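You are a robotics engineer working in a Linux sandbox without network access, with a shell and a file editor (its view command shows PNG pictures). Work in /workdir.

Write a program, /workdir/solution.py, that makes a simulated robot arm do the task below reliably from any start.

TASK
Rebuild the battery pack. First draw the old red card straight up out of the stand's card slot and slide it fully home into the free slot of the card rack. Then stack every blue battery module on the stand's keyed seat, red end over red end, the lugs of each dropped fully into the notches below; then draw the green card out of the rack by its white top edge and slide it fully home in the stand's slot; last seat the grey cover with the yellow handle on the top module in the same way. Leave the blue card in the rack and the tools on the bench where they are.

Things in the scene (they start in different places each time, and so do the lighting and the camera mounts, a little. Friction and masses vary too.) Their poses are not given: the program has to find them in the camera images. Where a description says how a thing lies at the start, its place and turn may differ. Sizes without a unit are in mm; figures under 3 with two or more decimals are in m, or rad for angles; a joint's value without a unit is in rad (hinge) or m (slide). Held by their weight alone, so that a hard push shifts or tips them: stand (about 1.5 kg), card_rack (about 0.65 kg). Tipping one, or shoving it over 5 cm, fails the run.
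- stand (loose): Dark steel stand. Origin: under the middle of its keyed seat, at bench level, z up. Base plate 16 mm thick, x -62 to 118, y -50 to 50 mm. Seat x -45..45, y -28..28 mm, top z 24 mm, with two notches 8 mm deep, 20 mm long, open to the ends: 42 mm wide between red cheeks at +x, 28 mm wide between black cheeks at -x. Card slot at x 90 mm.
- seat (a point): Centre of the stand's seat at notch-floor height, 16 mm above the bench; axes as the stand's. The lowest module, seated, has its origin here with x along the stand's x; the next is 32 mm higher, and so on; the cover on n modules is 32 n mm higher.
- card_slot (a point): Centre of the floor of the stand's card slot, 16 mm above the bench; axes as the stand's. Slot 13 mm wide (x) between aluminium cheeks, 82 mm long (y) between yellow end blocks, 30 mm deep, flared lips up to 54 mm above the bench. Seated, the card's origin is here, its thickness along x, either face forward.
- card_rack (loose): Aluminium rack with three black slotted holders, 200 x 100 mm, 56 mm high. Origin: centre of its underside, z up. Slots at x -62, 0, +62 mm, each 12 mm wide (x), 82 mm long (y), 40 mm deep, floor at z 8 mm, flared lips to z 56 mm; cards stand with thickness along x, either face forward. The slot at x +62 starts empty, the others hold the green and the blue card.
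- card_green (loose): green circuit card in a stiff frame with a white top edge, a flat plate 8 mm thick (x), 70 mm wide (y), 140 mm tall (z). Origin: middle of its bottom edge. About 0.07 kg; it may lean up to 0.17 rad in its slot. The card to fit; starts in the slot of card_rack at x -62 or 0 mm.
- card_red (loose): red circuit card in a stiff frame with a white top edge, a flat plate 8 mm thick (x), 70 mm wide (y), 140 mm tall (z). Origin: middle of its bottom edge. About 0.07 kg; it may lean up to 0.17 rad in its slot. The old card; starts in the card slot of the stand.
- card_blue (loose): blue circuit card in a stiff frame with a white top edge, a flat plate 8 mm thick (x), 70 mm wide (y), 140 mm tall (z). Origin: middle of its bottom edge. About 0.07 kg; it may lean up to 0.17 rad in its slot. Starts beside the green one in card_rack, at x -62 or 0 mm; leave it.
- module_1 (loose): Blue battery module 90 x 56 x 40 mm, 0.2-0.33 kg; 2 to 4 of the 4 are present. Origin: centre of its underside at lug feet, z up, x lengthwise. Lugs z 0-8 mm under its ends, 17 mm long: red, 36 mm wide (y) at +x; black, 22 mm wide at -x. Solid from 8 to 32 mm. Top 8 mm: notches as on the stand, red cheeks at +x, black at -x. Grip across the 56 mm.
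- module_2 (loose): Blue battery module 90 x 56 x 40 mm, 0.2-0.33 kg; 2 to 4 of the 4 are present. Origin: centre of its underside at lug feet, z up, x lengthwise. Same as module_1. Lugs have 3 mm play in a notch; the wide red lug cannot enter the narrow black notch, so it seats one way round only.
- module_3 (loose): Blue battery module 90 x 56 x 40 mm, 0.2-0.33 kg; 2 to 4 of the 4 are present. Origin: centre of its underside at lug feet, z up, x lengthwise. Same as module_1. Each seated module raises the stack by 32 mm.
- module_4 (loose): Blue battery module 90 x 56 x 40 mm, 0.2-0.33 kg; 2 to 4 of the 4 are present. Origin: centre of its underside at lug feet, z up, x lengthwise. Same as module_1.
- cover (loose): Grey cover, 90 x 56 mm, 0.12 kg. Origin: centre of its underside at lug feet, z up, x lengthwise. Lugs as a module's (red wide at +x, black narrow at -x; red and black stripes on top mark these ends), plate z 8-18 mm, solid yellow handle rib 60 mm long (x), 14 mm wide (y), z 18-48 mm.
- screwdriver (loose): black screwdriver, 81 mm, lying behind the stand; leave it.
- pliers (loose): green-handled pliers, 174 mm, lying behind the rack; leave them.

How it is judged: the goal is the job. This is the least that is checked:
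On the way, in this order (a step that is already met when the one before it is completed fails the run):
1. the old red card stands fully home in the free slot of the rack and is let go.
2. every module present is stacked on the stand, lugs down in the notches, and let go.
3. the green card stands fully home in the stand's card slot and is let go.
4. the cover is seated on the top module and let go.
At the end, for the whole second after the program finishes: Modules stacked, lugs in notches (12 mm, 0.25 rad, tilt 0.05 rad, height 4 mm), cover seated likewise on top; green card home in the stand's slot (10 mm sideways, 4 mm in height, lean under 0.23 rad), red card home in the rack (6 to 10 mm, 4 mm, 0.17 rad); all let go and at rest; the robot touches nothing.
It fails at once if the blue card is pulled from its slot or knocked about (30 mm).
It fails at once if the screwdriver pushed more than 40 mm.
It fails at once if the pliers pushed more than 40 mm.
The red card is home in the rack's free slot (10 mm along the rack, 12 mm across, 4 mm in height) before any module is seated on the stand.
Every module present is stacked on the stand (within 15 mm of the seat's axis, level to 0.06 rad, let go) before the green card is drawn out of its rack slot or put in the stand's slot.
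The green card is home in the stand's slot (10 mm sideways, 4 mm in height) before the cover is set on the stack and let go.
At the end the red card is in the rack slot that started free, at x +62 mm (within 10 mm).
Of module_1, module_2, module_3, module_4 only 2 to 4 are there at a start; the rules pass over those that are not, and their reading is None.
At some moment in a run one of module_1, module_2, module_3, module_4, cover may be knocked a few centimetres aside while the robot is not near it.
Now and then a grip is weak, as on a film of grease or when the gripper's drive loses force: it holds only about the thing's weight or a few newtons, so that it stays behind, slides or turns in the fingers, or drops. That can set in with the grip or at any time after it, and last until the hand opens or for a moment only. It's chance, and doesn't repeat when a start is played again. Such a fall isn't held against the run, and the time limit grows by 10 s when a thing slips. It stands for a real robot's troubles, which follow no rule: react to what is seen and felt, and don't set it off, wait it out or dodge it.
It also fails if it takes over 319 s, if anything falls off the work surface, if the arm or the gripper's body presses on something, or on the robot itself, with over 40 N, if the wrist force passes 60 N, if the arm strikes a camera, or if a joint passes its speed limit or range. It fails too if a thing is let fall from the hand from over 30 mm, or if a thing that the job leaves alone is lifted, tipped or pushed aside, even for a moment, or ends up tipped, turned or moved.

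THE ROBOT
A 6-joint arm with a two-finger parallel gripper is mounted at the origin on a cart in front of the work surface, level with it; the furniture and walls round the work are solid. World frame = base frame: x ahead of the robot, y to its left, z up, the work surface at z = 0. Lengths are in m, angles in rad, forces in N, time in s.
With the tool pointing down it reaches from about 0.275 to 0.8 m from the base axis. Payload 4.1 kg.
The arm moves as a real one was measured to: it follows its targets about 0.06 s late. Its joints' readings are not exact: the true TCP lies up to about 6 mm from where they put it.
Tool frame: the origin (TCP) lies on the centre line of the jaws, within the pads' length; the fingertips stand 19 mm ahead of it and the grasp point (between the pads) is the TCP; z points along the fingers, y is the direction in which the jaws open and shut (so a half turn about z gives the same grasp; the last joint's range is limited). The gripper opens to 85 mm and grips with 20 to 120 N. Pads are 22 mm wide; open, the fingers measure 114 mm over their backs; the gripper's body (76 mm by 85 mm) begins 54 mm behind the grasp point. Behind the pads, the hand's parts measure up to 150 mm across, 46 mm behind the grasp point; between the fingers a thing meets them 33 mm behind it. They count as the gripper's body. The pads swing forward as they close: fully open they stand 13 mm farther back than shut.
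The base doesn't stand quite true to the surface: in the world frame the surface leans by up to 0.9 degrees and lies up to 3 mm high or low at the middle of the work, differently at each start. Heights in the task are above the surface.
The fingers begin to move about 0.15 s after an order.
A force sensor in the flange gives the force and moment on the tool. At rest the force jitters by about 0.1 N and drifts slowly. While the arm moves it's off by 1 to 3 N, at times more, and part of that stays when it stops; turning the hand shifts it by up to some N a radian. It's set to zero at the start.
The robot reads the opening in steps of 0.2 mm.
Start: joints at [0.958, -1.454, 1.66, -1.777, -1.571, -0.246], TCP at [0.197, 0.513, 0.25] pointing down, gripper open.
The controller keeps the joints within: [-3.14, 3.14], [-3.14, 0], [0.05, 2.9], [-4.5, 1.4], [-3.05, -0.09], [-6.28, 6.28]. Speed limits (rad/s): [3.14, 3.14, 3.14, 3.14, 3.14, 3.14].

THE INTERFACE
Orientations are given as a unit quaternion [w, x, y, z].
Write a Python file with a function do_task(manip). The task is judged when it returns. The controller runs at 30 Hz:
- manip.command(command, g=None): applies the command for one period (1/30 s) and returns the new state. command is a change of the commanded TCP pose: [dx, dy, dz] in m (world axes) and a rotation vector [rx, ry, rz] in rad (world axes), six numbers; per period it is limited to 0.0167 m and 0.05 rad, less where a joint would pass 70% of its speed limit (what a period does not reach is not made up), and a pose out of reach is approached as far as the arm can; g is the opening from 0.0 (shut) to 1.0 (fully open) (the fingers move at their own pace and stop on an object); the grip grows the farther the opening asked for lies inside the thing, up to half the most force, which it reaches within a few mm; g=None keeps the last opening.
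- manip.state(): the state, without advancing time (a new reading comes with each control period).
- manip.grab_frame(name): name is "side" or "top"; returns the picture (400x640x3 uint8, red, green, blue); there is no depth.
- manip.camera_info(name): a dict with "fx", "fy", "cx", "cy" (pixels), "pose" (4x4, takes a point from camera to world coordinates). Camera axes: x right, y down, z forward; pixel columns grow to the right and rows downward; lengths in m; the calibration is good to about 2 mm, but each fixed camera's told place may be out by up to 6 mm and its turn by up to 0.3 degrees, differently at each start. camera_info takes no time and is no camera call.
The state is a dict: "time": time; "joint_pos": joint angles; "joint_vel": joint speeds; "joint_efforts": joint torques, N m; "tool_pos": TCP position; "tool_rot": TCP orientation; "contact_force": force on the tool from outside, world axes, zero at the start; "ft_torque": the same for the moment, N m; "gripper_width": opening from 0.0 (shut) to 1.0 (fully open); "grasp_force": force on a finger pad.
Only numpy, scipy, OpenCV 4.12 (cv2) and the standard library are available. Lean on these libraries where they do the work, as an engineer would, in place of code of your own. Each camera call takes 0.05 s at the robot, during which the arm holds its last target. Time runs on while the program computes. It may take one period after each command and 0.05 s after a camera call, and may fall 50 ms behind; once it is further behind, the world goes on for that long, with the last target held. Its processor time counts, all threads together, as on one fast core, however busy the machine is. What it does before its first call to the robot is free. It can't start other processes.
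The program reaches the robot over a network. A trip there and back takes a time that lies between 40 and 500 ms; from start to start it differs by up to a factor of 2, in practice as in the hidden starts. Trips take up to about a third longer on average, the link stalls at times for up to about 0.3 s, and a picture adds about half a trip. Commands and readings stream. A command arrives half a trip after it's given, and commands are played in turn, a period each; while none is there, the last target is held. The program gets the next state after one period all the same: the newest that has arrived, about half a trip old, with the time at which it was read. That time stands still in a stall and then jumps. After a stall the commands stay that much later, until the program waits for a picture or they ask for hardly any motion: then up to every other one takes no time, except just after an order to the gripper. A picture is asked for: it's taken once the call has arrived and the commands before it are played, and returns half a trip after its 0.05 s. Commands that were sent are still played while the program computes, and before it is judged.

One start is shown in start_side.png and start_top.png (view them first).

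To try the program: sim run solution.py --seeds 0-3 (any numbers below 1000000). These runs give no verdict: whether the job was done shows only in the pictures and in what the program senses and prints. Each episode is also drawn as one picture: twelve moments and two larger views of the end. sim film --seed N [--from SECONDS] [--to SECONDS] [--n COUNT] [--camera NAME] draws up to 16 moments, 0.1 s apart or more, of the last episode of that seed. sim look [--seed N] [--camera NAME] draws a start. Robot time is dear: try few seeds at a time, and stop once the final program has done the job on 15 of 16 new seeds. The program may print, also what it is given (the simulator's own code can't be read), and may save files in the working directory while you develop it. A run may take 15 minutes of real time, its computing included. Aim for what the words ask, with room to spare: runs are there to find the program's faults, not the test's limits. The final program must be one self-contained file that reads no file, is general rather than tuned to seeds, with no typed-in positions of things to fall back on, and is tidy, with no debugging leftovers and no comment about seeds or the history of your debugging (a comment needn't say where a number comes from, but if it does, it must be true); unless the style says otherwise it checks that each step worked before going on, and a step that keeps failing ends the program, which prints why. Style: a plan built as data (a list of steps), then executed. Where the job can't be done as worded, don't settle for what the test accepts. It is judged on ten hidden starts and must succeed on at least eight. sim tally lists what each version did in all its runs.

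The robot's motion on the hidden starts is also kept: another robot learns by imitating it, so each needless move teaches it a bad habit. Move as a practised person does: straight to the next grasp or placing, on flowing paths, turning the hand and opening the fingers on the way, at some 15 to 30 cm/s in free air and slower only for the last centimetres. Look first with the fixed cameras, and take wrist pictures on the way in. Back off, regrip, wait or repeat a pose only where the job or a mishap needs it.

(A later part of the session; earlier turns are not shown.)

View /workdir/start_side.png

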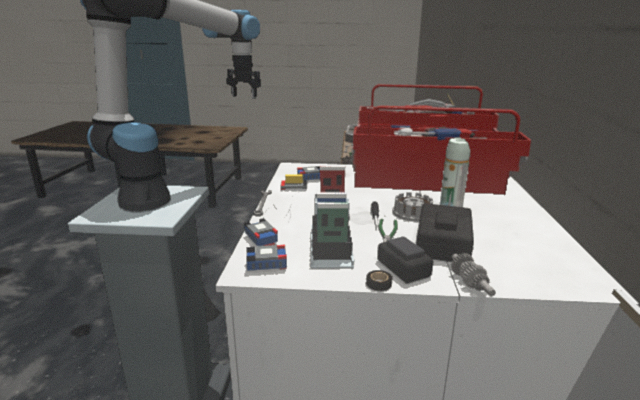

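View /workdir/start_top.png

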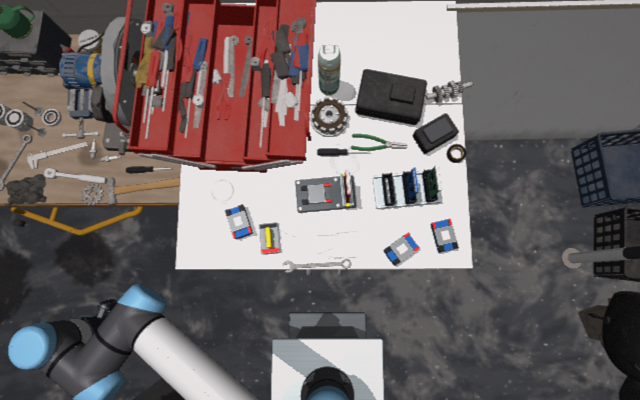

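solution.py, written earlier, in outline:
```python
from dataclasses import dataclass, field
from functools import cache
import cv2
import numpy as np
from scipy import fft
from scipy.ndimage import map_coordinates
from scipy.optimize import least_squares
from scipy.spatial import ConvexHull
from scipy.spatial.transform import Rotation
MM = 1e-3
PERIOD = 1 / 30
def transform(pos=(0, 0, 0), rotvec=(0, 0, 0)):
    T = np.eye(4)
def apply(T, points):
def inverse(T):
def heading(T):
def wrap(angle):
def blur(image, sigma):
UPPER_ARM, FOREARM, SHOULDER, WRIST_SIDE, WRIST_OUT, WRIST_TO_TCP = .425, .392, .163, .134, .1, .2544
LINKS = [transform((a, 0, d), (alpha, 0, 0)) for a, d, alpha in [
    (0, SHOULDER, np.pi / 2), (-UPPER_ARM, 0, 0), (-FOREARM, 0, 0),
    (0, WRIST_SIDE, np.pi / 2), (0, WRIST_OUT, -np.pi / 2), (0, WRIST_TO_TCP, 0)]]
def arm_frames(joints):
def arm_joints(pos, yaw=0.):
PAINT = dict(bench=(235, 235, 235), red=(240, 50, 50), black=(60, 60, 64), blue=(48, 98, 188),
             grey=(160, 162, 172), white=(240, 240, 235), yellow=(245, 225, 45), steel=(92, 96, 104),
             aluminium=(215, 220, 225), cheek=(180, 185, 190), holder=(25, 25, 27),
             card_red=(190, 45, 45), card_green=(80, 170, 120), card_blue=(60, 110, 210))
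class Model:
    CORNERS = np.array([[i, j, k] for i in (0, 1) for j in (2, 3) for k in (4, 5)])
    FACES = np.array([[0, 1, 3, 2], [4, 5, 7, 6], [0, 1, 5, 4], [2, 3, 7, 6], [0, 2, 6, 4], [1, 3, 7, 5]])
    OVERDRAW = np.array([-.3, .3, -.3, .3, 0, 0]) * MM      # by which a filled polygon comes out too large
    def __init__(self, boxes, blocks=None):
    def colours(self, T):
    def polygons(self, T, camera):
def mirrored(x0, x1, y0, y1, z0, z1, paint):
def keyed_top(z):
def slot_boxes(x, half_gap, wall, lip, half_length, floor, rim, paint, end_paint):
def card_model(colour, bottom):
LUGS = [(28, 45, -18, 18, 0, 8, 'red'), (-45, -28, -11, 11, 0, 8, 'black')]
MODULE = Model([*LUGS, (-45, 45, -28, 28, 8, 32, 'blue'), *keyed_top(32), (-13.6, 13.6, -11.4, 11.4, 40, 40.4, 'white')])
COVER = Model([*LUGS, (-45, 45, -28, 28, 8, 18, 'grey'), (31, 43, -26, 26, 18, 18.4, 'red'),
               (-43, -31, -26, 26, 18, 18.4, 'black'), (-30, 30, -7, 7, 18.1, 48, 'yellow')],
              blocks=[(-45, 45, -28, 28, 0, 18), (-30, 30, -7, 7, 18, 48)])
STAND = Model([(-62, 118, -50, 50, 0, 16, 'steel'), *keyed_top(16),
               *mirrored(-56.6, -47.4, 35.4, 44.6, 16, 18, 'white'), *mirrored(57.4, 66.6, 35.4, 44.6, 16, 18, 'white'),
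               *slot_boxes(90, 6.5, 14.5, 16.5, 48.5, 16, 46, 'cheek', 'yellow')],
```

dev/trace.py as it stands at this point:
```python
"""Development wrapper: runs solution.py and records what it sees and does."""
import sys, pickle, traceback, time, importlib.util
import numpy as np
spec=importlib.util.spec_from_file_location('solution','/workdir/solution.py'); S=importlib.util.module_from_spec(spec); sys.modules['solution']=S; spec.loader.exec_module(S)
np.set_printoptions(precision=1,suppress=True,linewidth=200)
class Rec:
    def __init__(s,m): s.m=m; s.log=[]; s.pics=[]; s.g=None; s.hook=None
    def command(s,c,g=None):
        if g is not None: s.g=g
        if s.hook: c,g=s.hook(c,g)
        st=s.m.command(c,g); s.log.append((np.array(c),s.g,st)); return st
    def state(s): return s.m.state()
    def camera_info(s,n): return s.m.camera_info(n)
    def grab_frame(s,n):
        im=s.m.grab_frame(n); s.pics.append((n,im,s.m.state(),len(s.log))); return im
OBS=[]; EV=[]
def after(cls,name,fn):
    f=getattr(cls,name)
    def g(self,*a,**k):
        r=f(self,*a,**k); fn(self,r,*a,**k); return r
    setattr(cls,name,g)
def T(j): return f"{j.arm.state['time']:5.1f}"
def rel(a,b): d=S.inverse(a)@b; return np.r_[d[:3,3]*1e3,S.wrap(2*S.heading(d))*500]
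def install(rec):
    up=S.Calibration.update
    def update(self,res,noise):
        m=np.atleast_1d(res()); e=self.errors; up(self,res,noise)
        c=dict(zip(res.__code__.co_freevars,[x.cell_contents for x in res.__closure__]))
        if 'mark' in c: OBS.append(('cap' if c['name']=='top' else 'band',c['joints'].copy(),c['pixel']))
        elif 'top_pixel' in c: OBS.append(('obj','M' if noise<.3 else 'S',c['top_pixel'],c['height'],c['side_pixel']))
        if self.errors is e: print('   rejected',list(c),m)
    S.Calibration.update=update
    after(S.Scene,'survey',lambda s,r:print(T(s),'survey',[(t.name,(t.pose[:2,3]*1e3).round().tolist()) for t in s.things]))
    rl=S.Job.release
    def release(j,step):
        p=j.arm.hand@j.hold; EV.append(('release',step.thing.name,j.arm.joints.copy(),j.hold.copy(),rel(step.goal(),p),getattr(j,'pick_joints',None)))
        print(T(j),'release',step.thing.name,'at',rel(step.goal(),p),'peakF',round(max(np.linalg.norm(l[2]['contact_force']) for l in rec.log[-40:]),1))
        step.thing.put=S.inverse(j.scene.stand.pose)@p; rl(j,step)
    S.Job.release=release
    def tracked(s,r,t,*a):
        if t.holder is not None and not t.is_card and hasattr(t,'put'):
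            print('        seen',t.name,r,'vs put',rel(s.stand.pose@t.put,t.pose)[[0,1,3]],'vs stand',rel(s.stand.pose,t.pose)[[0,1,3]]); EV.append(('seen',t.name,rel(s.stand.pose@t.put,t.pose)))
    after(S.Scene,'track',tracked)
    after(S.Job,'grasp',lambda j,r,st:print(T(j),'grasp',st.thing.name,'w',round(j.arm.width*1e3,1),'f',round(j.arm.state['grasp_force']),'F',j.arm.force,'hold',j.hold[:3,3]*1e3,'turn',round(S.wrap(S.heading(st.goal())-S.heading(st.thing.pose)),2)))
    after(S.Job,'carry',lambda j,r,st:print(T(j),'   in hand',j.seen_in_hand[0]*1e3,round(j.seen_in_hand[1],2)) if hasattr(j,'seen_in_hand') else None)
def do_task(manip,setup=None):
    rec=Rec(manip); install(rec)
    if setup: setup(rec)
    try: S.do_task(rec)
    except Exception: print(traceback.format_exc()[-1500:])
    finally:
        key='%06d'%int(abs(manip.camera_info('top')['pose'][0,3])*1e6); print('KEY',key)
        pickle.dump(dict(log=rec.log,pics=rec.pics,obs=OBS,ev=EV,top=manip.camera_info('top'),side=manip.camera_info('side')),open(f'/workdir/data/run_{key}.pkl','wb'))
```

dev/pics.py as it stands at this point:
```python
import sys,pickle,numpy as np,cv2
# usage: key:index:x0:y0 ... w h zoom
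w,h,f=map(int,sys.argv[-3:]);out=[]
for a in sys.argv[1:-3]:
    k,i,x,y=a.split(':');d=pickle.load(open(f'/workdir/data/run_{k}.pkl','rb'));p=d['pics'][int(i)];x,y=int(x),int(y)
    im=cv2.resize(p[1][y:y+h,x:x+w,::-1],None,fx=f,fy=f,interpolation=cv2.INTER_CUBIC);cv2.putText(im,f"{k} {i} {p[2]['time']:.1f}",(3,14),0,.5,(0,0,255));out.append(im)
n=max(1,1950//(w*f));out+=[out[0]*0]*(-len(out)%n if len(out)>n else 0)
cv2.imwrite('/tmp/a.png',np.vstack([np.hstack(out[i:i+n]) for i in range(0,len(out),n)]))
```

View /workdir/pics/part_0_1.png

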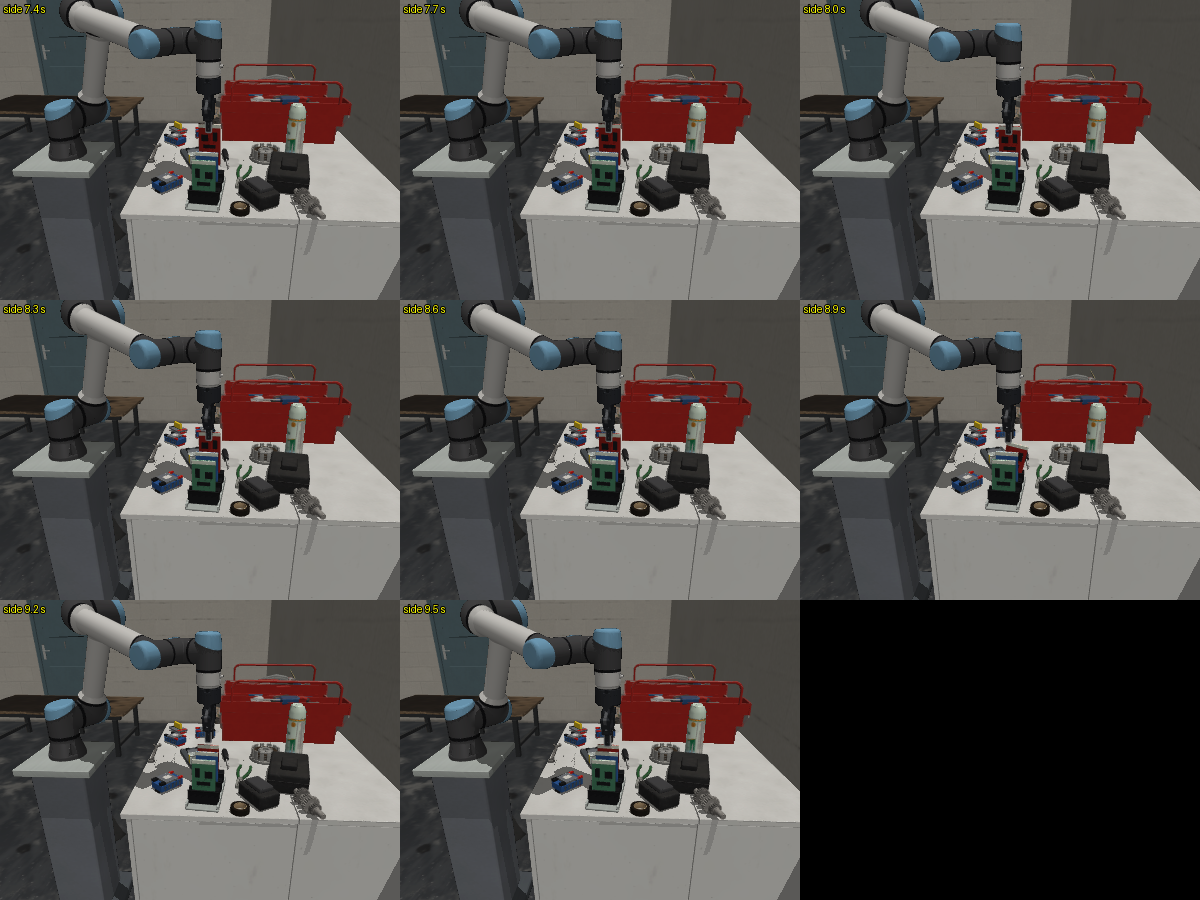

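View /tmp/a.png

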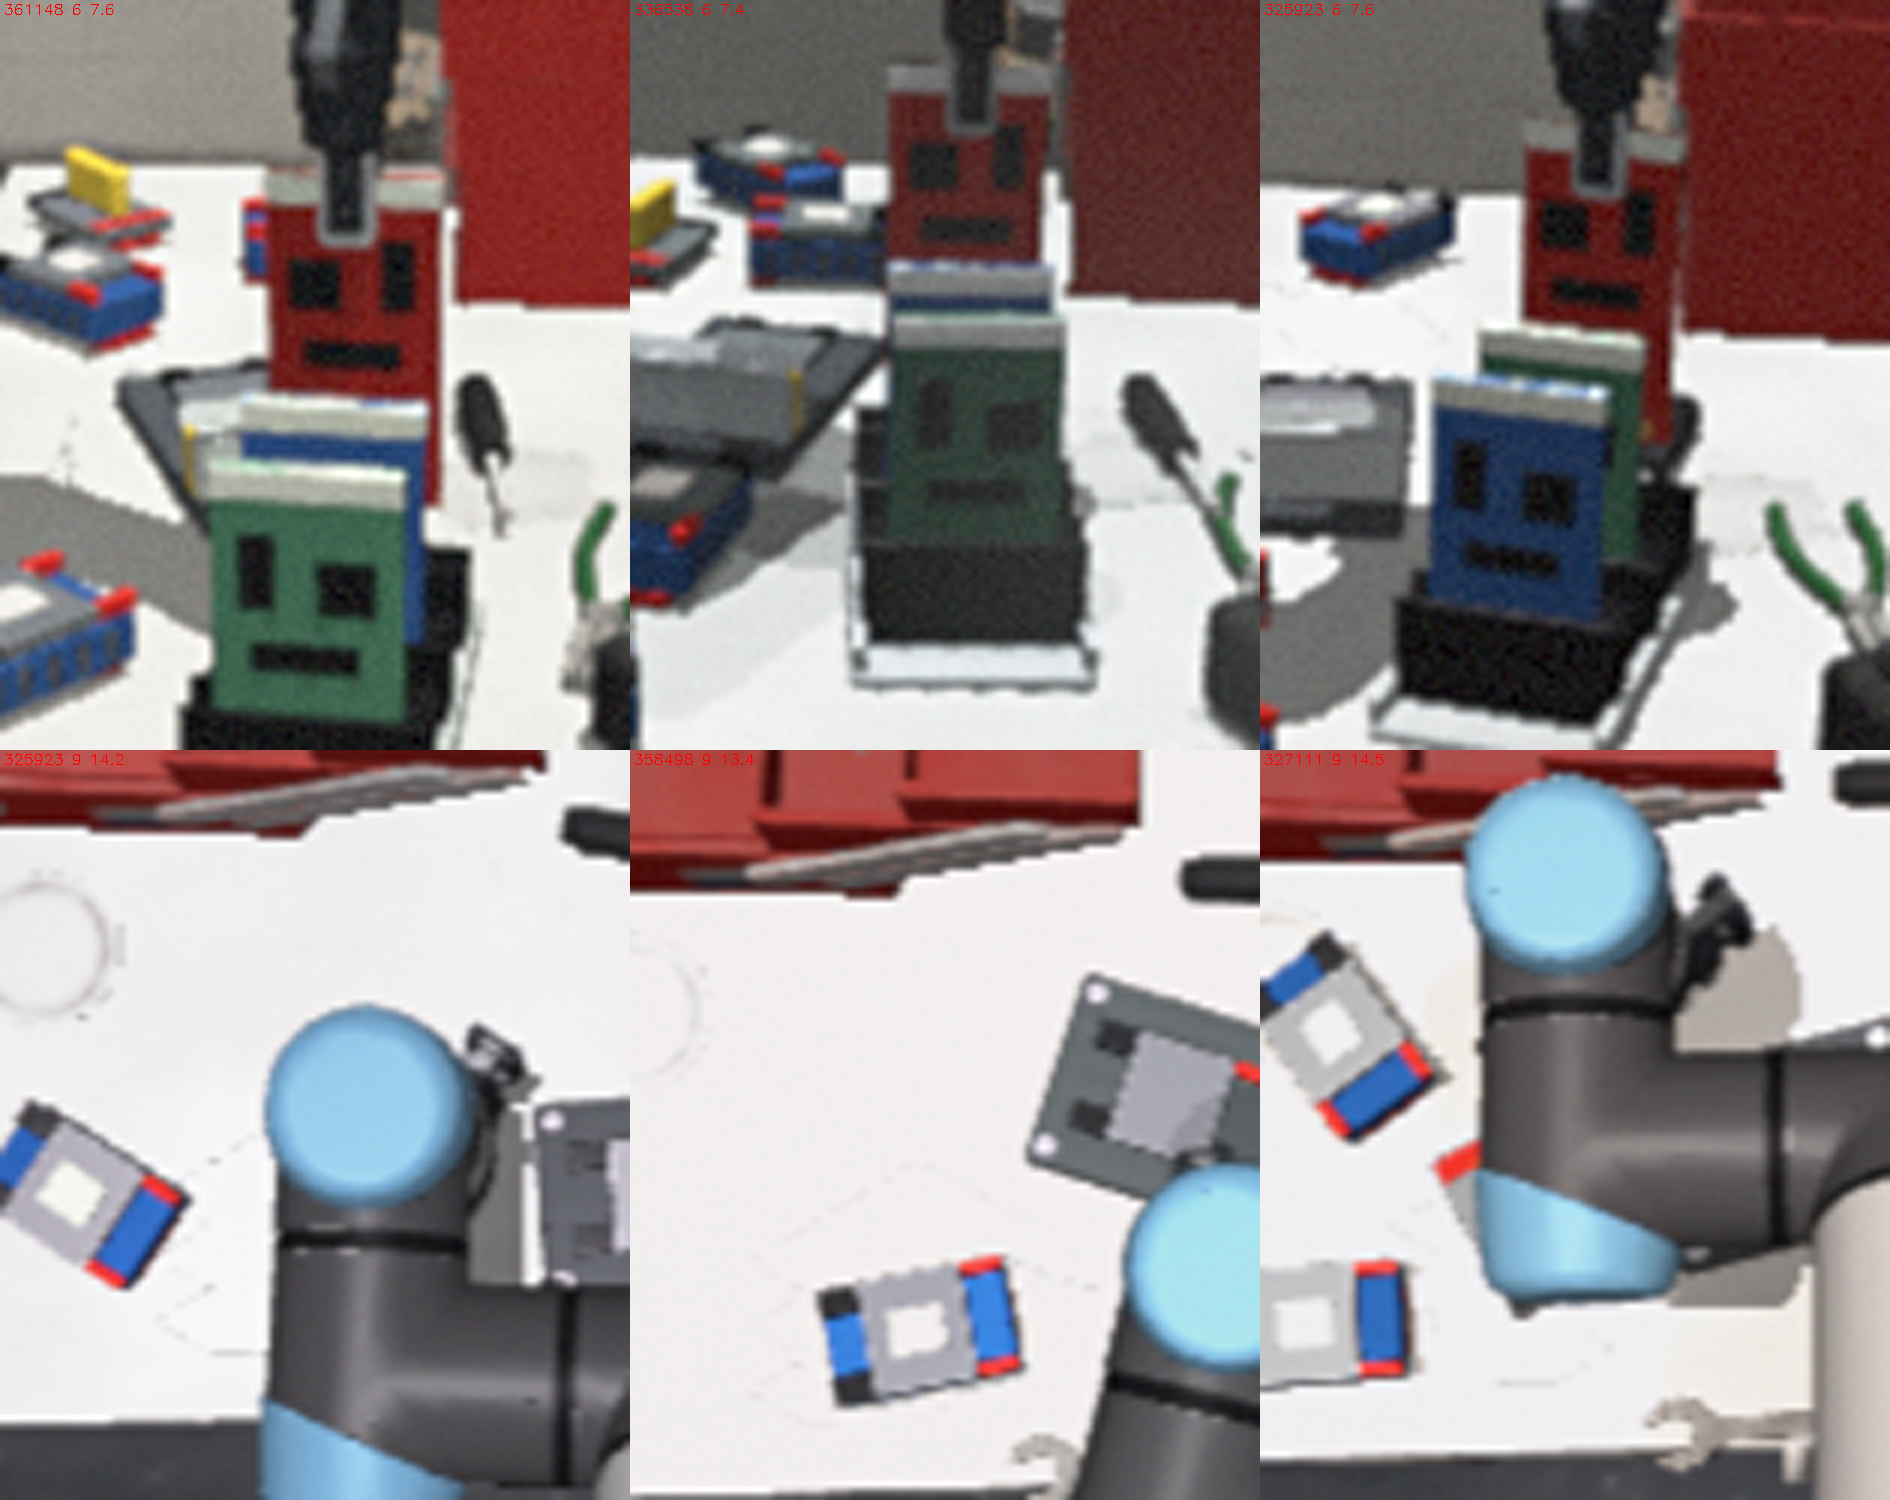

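```bash
cd /workdir; cat > dev/replay.py <<'E'
import sys,pickle; sys.path.insert(0,'/workdir')
import solution as S, numpy as np, cv2
np.set_printoptions(precision=2,suppress=True,linewidth=200)
class End(Exception): pass
class Replay:
    def __init__(s,key):
        s.d=pickle.load(open(f'/workdir/data/run_{key}.pkl','rb'));s.i=0;s.k=0;s.st=s.d['pics'][0][2]
    def state(s): return s.st
    def camera_info(s,n): return s.d[n]
    def command(s,c,g=None):
        P=s.d['pics'];lim=P[s.k][3] if s.k<len(P) else len(s.d['log'])
        if s.i<lim: s.st=s.d['log'][s.i][2];s.i+=1
        return s.st
    def grab_frame(s,n):
        if s.k>=len(s.d['pics']): raise End
        p=s.d['pics'][s.k];s.k+=1;s.i=p[3];s.st=p[2];assert p[0]==n;return p[1]
def show(view,parts,size=330):
    p=S.Patch(view,parts);c,e,w=p.compare(parts);c,e,w=p.compare(parts);f=size/max(p.size)
    return np.hstack([cv2.copyMakeBorder(q:=cv2.resize(z.astype(np.float32),None,fx=f,fy=f,interpolation=cv2.INTER_NEAREST)[:size,:size],0,size-q.shape[0],0,size-q.shape[1],0) for z in(p.seen,S.coloured(p.labels(parts),c),255*w[...,None]*np.ones(3))]).clip(0,255).astype(np.uint8)[...,::-1]
E
cat > dev/t11.py <<'E'
exec(open('/workdir/dev/replay.py').read())
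rows=[]
def st(self,thing):
    v=self.view('side',[thing]);x,q=S.fit([v],lambda x:[thing.part(thing.pose@S.slide(x))],S.FLAT_STEPS);print(x*1e3,q,self.visible('side',thing),self.visible('top',thing))
    rows.append(np.hstack([show(v,[thing.part()],300),show(v,[thing.part(thing.pose@S.slide(x))],300)]))
    if q<.8 or np.hypot(*x[:2])>.005 or abs(x[2])>.1: raise End
    return True
S.Scene.still_there=st
for k in['325923','358498','327111','321559']:
    try:S.do_task(Replay(k))
    except End:pass
cv2.imwrite('/tmp/a.png',np.vstack(rows))
E
export OMP_NUM_THREADS=1 OPENBLAS_NUM_THREADS=1; python3 dev/t11.py
cat > dev/probe.py <<'E'
exec(open('/workdir/dev/trace.py').read().replace('def do_task','def traced'))
def walls(j,step,holder,place,z,label):
    arm=j.arm; goal=holder.pose@place
    def hand(x): 
        return min([goal@S.transform((x,0,z),(0,0,t))@S.inverse(j.hold) for t in(0,np.pi)],key=lambda p:abs(S.wrap(S.heading(p)-arm.target[3])))
    arm.move((hand(0),.02),limit=30); out=[]
    for x in np.r_[0:4.6:.5,4:-4.6:-.5,-4:.1:1]*1e-3:
        arm.send(S.coordinates(arm.calibration.command_for(hand(x)),arm.target[3]));F=[]
        for _ in range(5): arm.send(arm.target);F.append(arm.state['ft_torque']@goal[:3,1])
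        out.append((apply0(goal,arm.hand@j.hold),-np.mean(F[-2:])/.38))
    o=np.array(out);print(label,z,' '.join(f'{a*1e3:.1f}:{b:.1f}' for a,b in o[9:28]))
def apply0(goal,p): return S.apply(S.inverse(goal),p[:3,3])[0]
def setup(rec):
    def run(j):
        j.scene.survey();j.plan=S.make_plan(j.scene);st=j.plan[0]
        j.approach(st);j.grasp(st)
        walls(j,st,j.scene.stand,S.STAND_SLOT,.022,'stand')
        j.carry(st)
        j.arm.move((j.hand_for(st,(-.0015,0,.05)),.1),(j.hand_for(st,(-.0015,0,.033)),.015),limit=30)
        walls(j,st,j.scene.rack,S.RACK_SLOTS[2],.033,'rack')
    S.Job.run=run
def do_task(m): traced(m,setup)
E
cp data/run_361148.pkl /tmp/; sim run dev/probe.py --seeds 1; sim run dev/probe.py --seeds 6
```

View /tmp/a.png

```text
[-7.95 -6.53 -8.76] 0.7868720293045044 1.0 0.0
[-2.86 -0.61  0.39] 0.7502273321151733 0.9684542586750788 0.004608294930875576
[-1.12 -0.48 -4.81] 0.7498364448547363 0.8384615384615385 0.0
[-0.89  0.04 -5.87] 0.8170796632766724 1.0 0.014563106796116505
[ -0.15   2.25 -31.96] 0.7979106307029724 0.883008356545961 0.006191950464396285
seed 1: ran (25.89 s, 1.02 s of it while the program computed)
  peaks (forces smoothed over 0.04 s; joint_speed as a share of its limit): {'wrist_N': 3.24, 'joint_speed': 0.21}
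  printed:
      0.3 survey [('stand', [535.0, 5.0]), ('red card', [567.0, -79.0]), ('rack', [598.0, -302.0]), ('green card', [591.0, -364.0]), ('blue card', [598.0, -302.0]), ('module 1', [433.0, 153.0]), ('module 2', [565.0, 251.0]), ('module 3', [465.0, -264.0]), ('cover', [424.0, 318.0])]
      5.9 grasp red card w 7.0 f 61 F [-3.2 -1.3 -0.7] hold [   0.     0.  -129.8] turn 2.68
    stand 0.022 4.4:-0.2 4.0:-0.0 3.5:-0.0 3.0:-0.0 2.5:-0.0 2.0:-0.0 1.5:-0.0 1.0:-0.0 0.5:-0.0 0.0:0.3 -0.3:1.3 -0.6:2.3 -1.1:2.3 -1.6:2.3 -2.0:2.3 -2.5:2.4 -3.0:2.5 -3.5:2.6 -4.0:2.8
     15.6    in hand [ 0.4 10.1  1.4] 0.67
    rack 0.033 4.2:-1.5 3.9:-0.7 3.5:-0.1 3.0:-0.1 2.6:-0.1 2.0:-0.1 1.5:-0.1 1.0:-0.1 0.5:-0.1 0.0:-0.1 -0.4:0.3 -0.7:1.3 -1.2:1.5 -1.7:1.4 -2.2:1.4 -2.7:1.4 -3.2:1.4 -3.7:1.4 -4.2:1.5
    The pack is rebuilt.
    KEY 361148
seed 1 drawn, picture: /workdir/pics/film_38_1.png
1 run
seed 6: ran (25.97 s, 1.02 s of it while the program computed)
  peaks (forces smoothed over 0.04 s; joint_speed as a share of its limit): {'wrist_N': 4.48, 'joint_speed': 0.21}
  printed:
      0.3 survey [('stand', [539.0, 65.0]), ('red card', [530.0, -24.0]), ('rack', [628.0, -247.0]), ('green card', [628.0, -247.0]), ('blue card', [619.0, -308.0]), ('module 1', [428.0, -112.0]), ('module 2', [493.0, 263.0]), ('module 3', [384.0, 213.0]), ('module 4', [460.0, 368.0]), ('cover', [423.0, -252.0])]
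      5.7 grasp red card w 7.0 f 60 F [ 2.2 -3.8  1.7] hold [  -0.    0. -130.] turn 3.1
    stand 0.022 4.1:-2.0 3.7:-1.0 3.4:-0.1 3.0:0.3 2.5:0.3 2.0:0.3 1.5:0.3 1.0:0.3 0.5:0.3 0.0:0.3 -0.5:0.3 -0.9:0.5 -1.3:1.6 -1.6:2.5 -1.9:3.1 -2.5:2.9 -2.6:2.8 -3.5:2.9 -4.0:3.1
     15.7    in hand [ 1.3 21.6  3.4] 0.67
    rack 0.033 4.2:-1.8 3.9:-1.0 3.9:-1.0 3.0:-0.4 2.5:-0.4 2.0:-0.4 1.5:-0.4 1.0:-0.4 0.5:-0.4 0.1:-0.4 -0.5:-0.4 -0.8:0.5 -1.2:1.3 -1.6:1.2 -2.1:1.2 -2.5:1.2 -3.1:1.1 -3.6:1.3 -4.1:1.2
    The pack is rebuilt.
    KEY 343539
seed 6 drawn, picture: /workdir/pics/film_39_6.png
1 run
```

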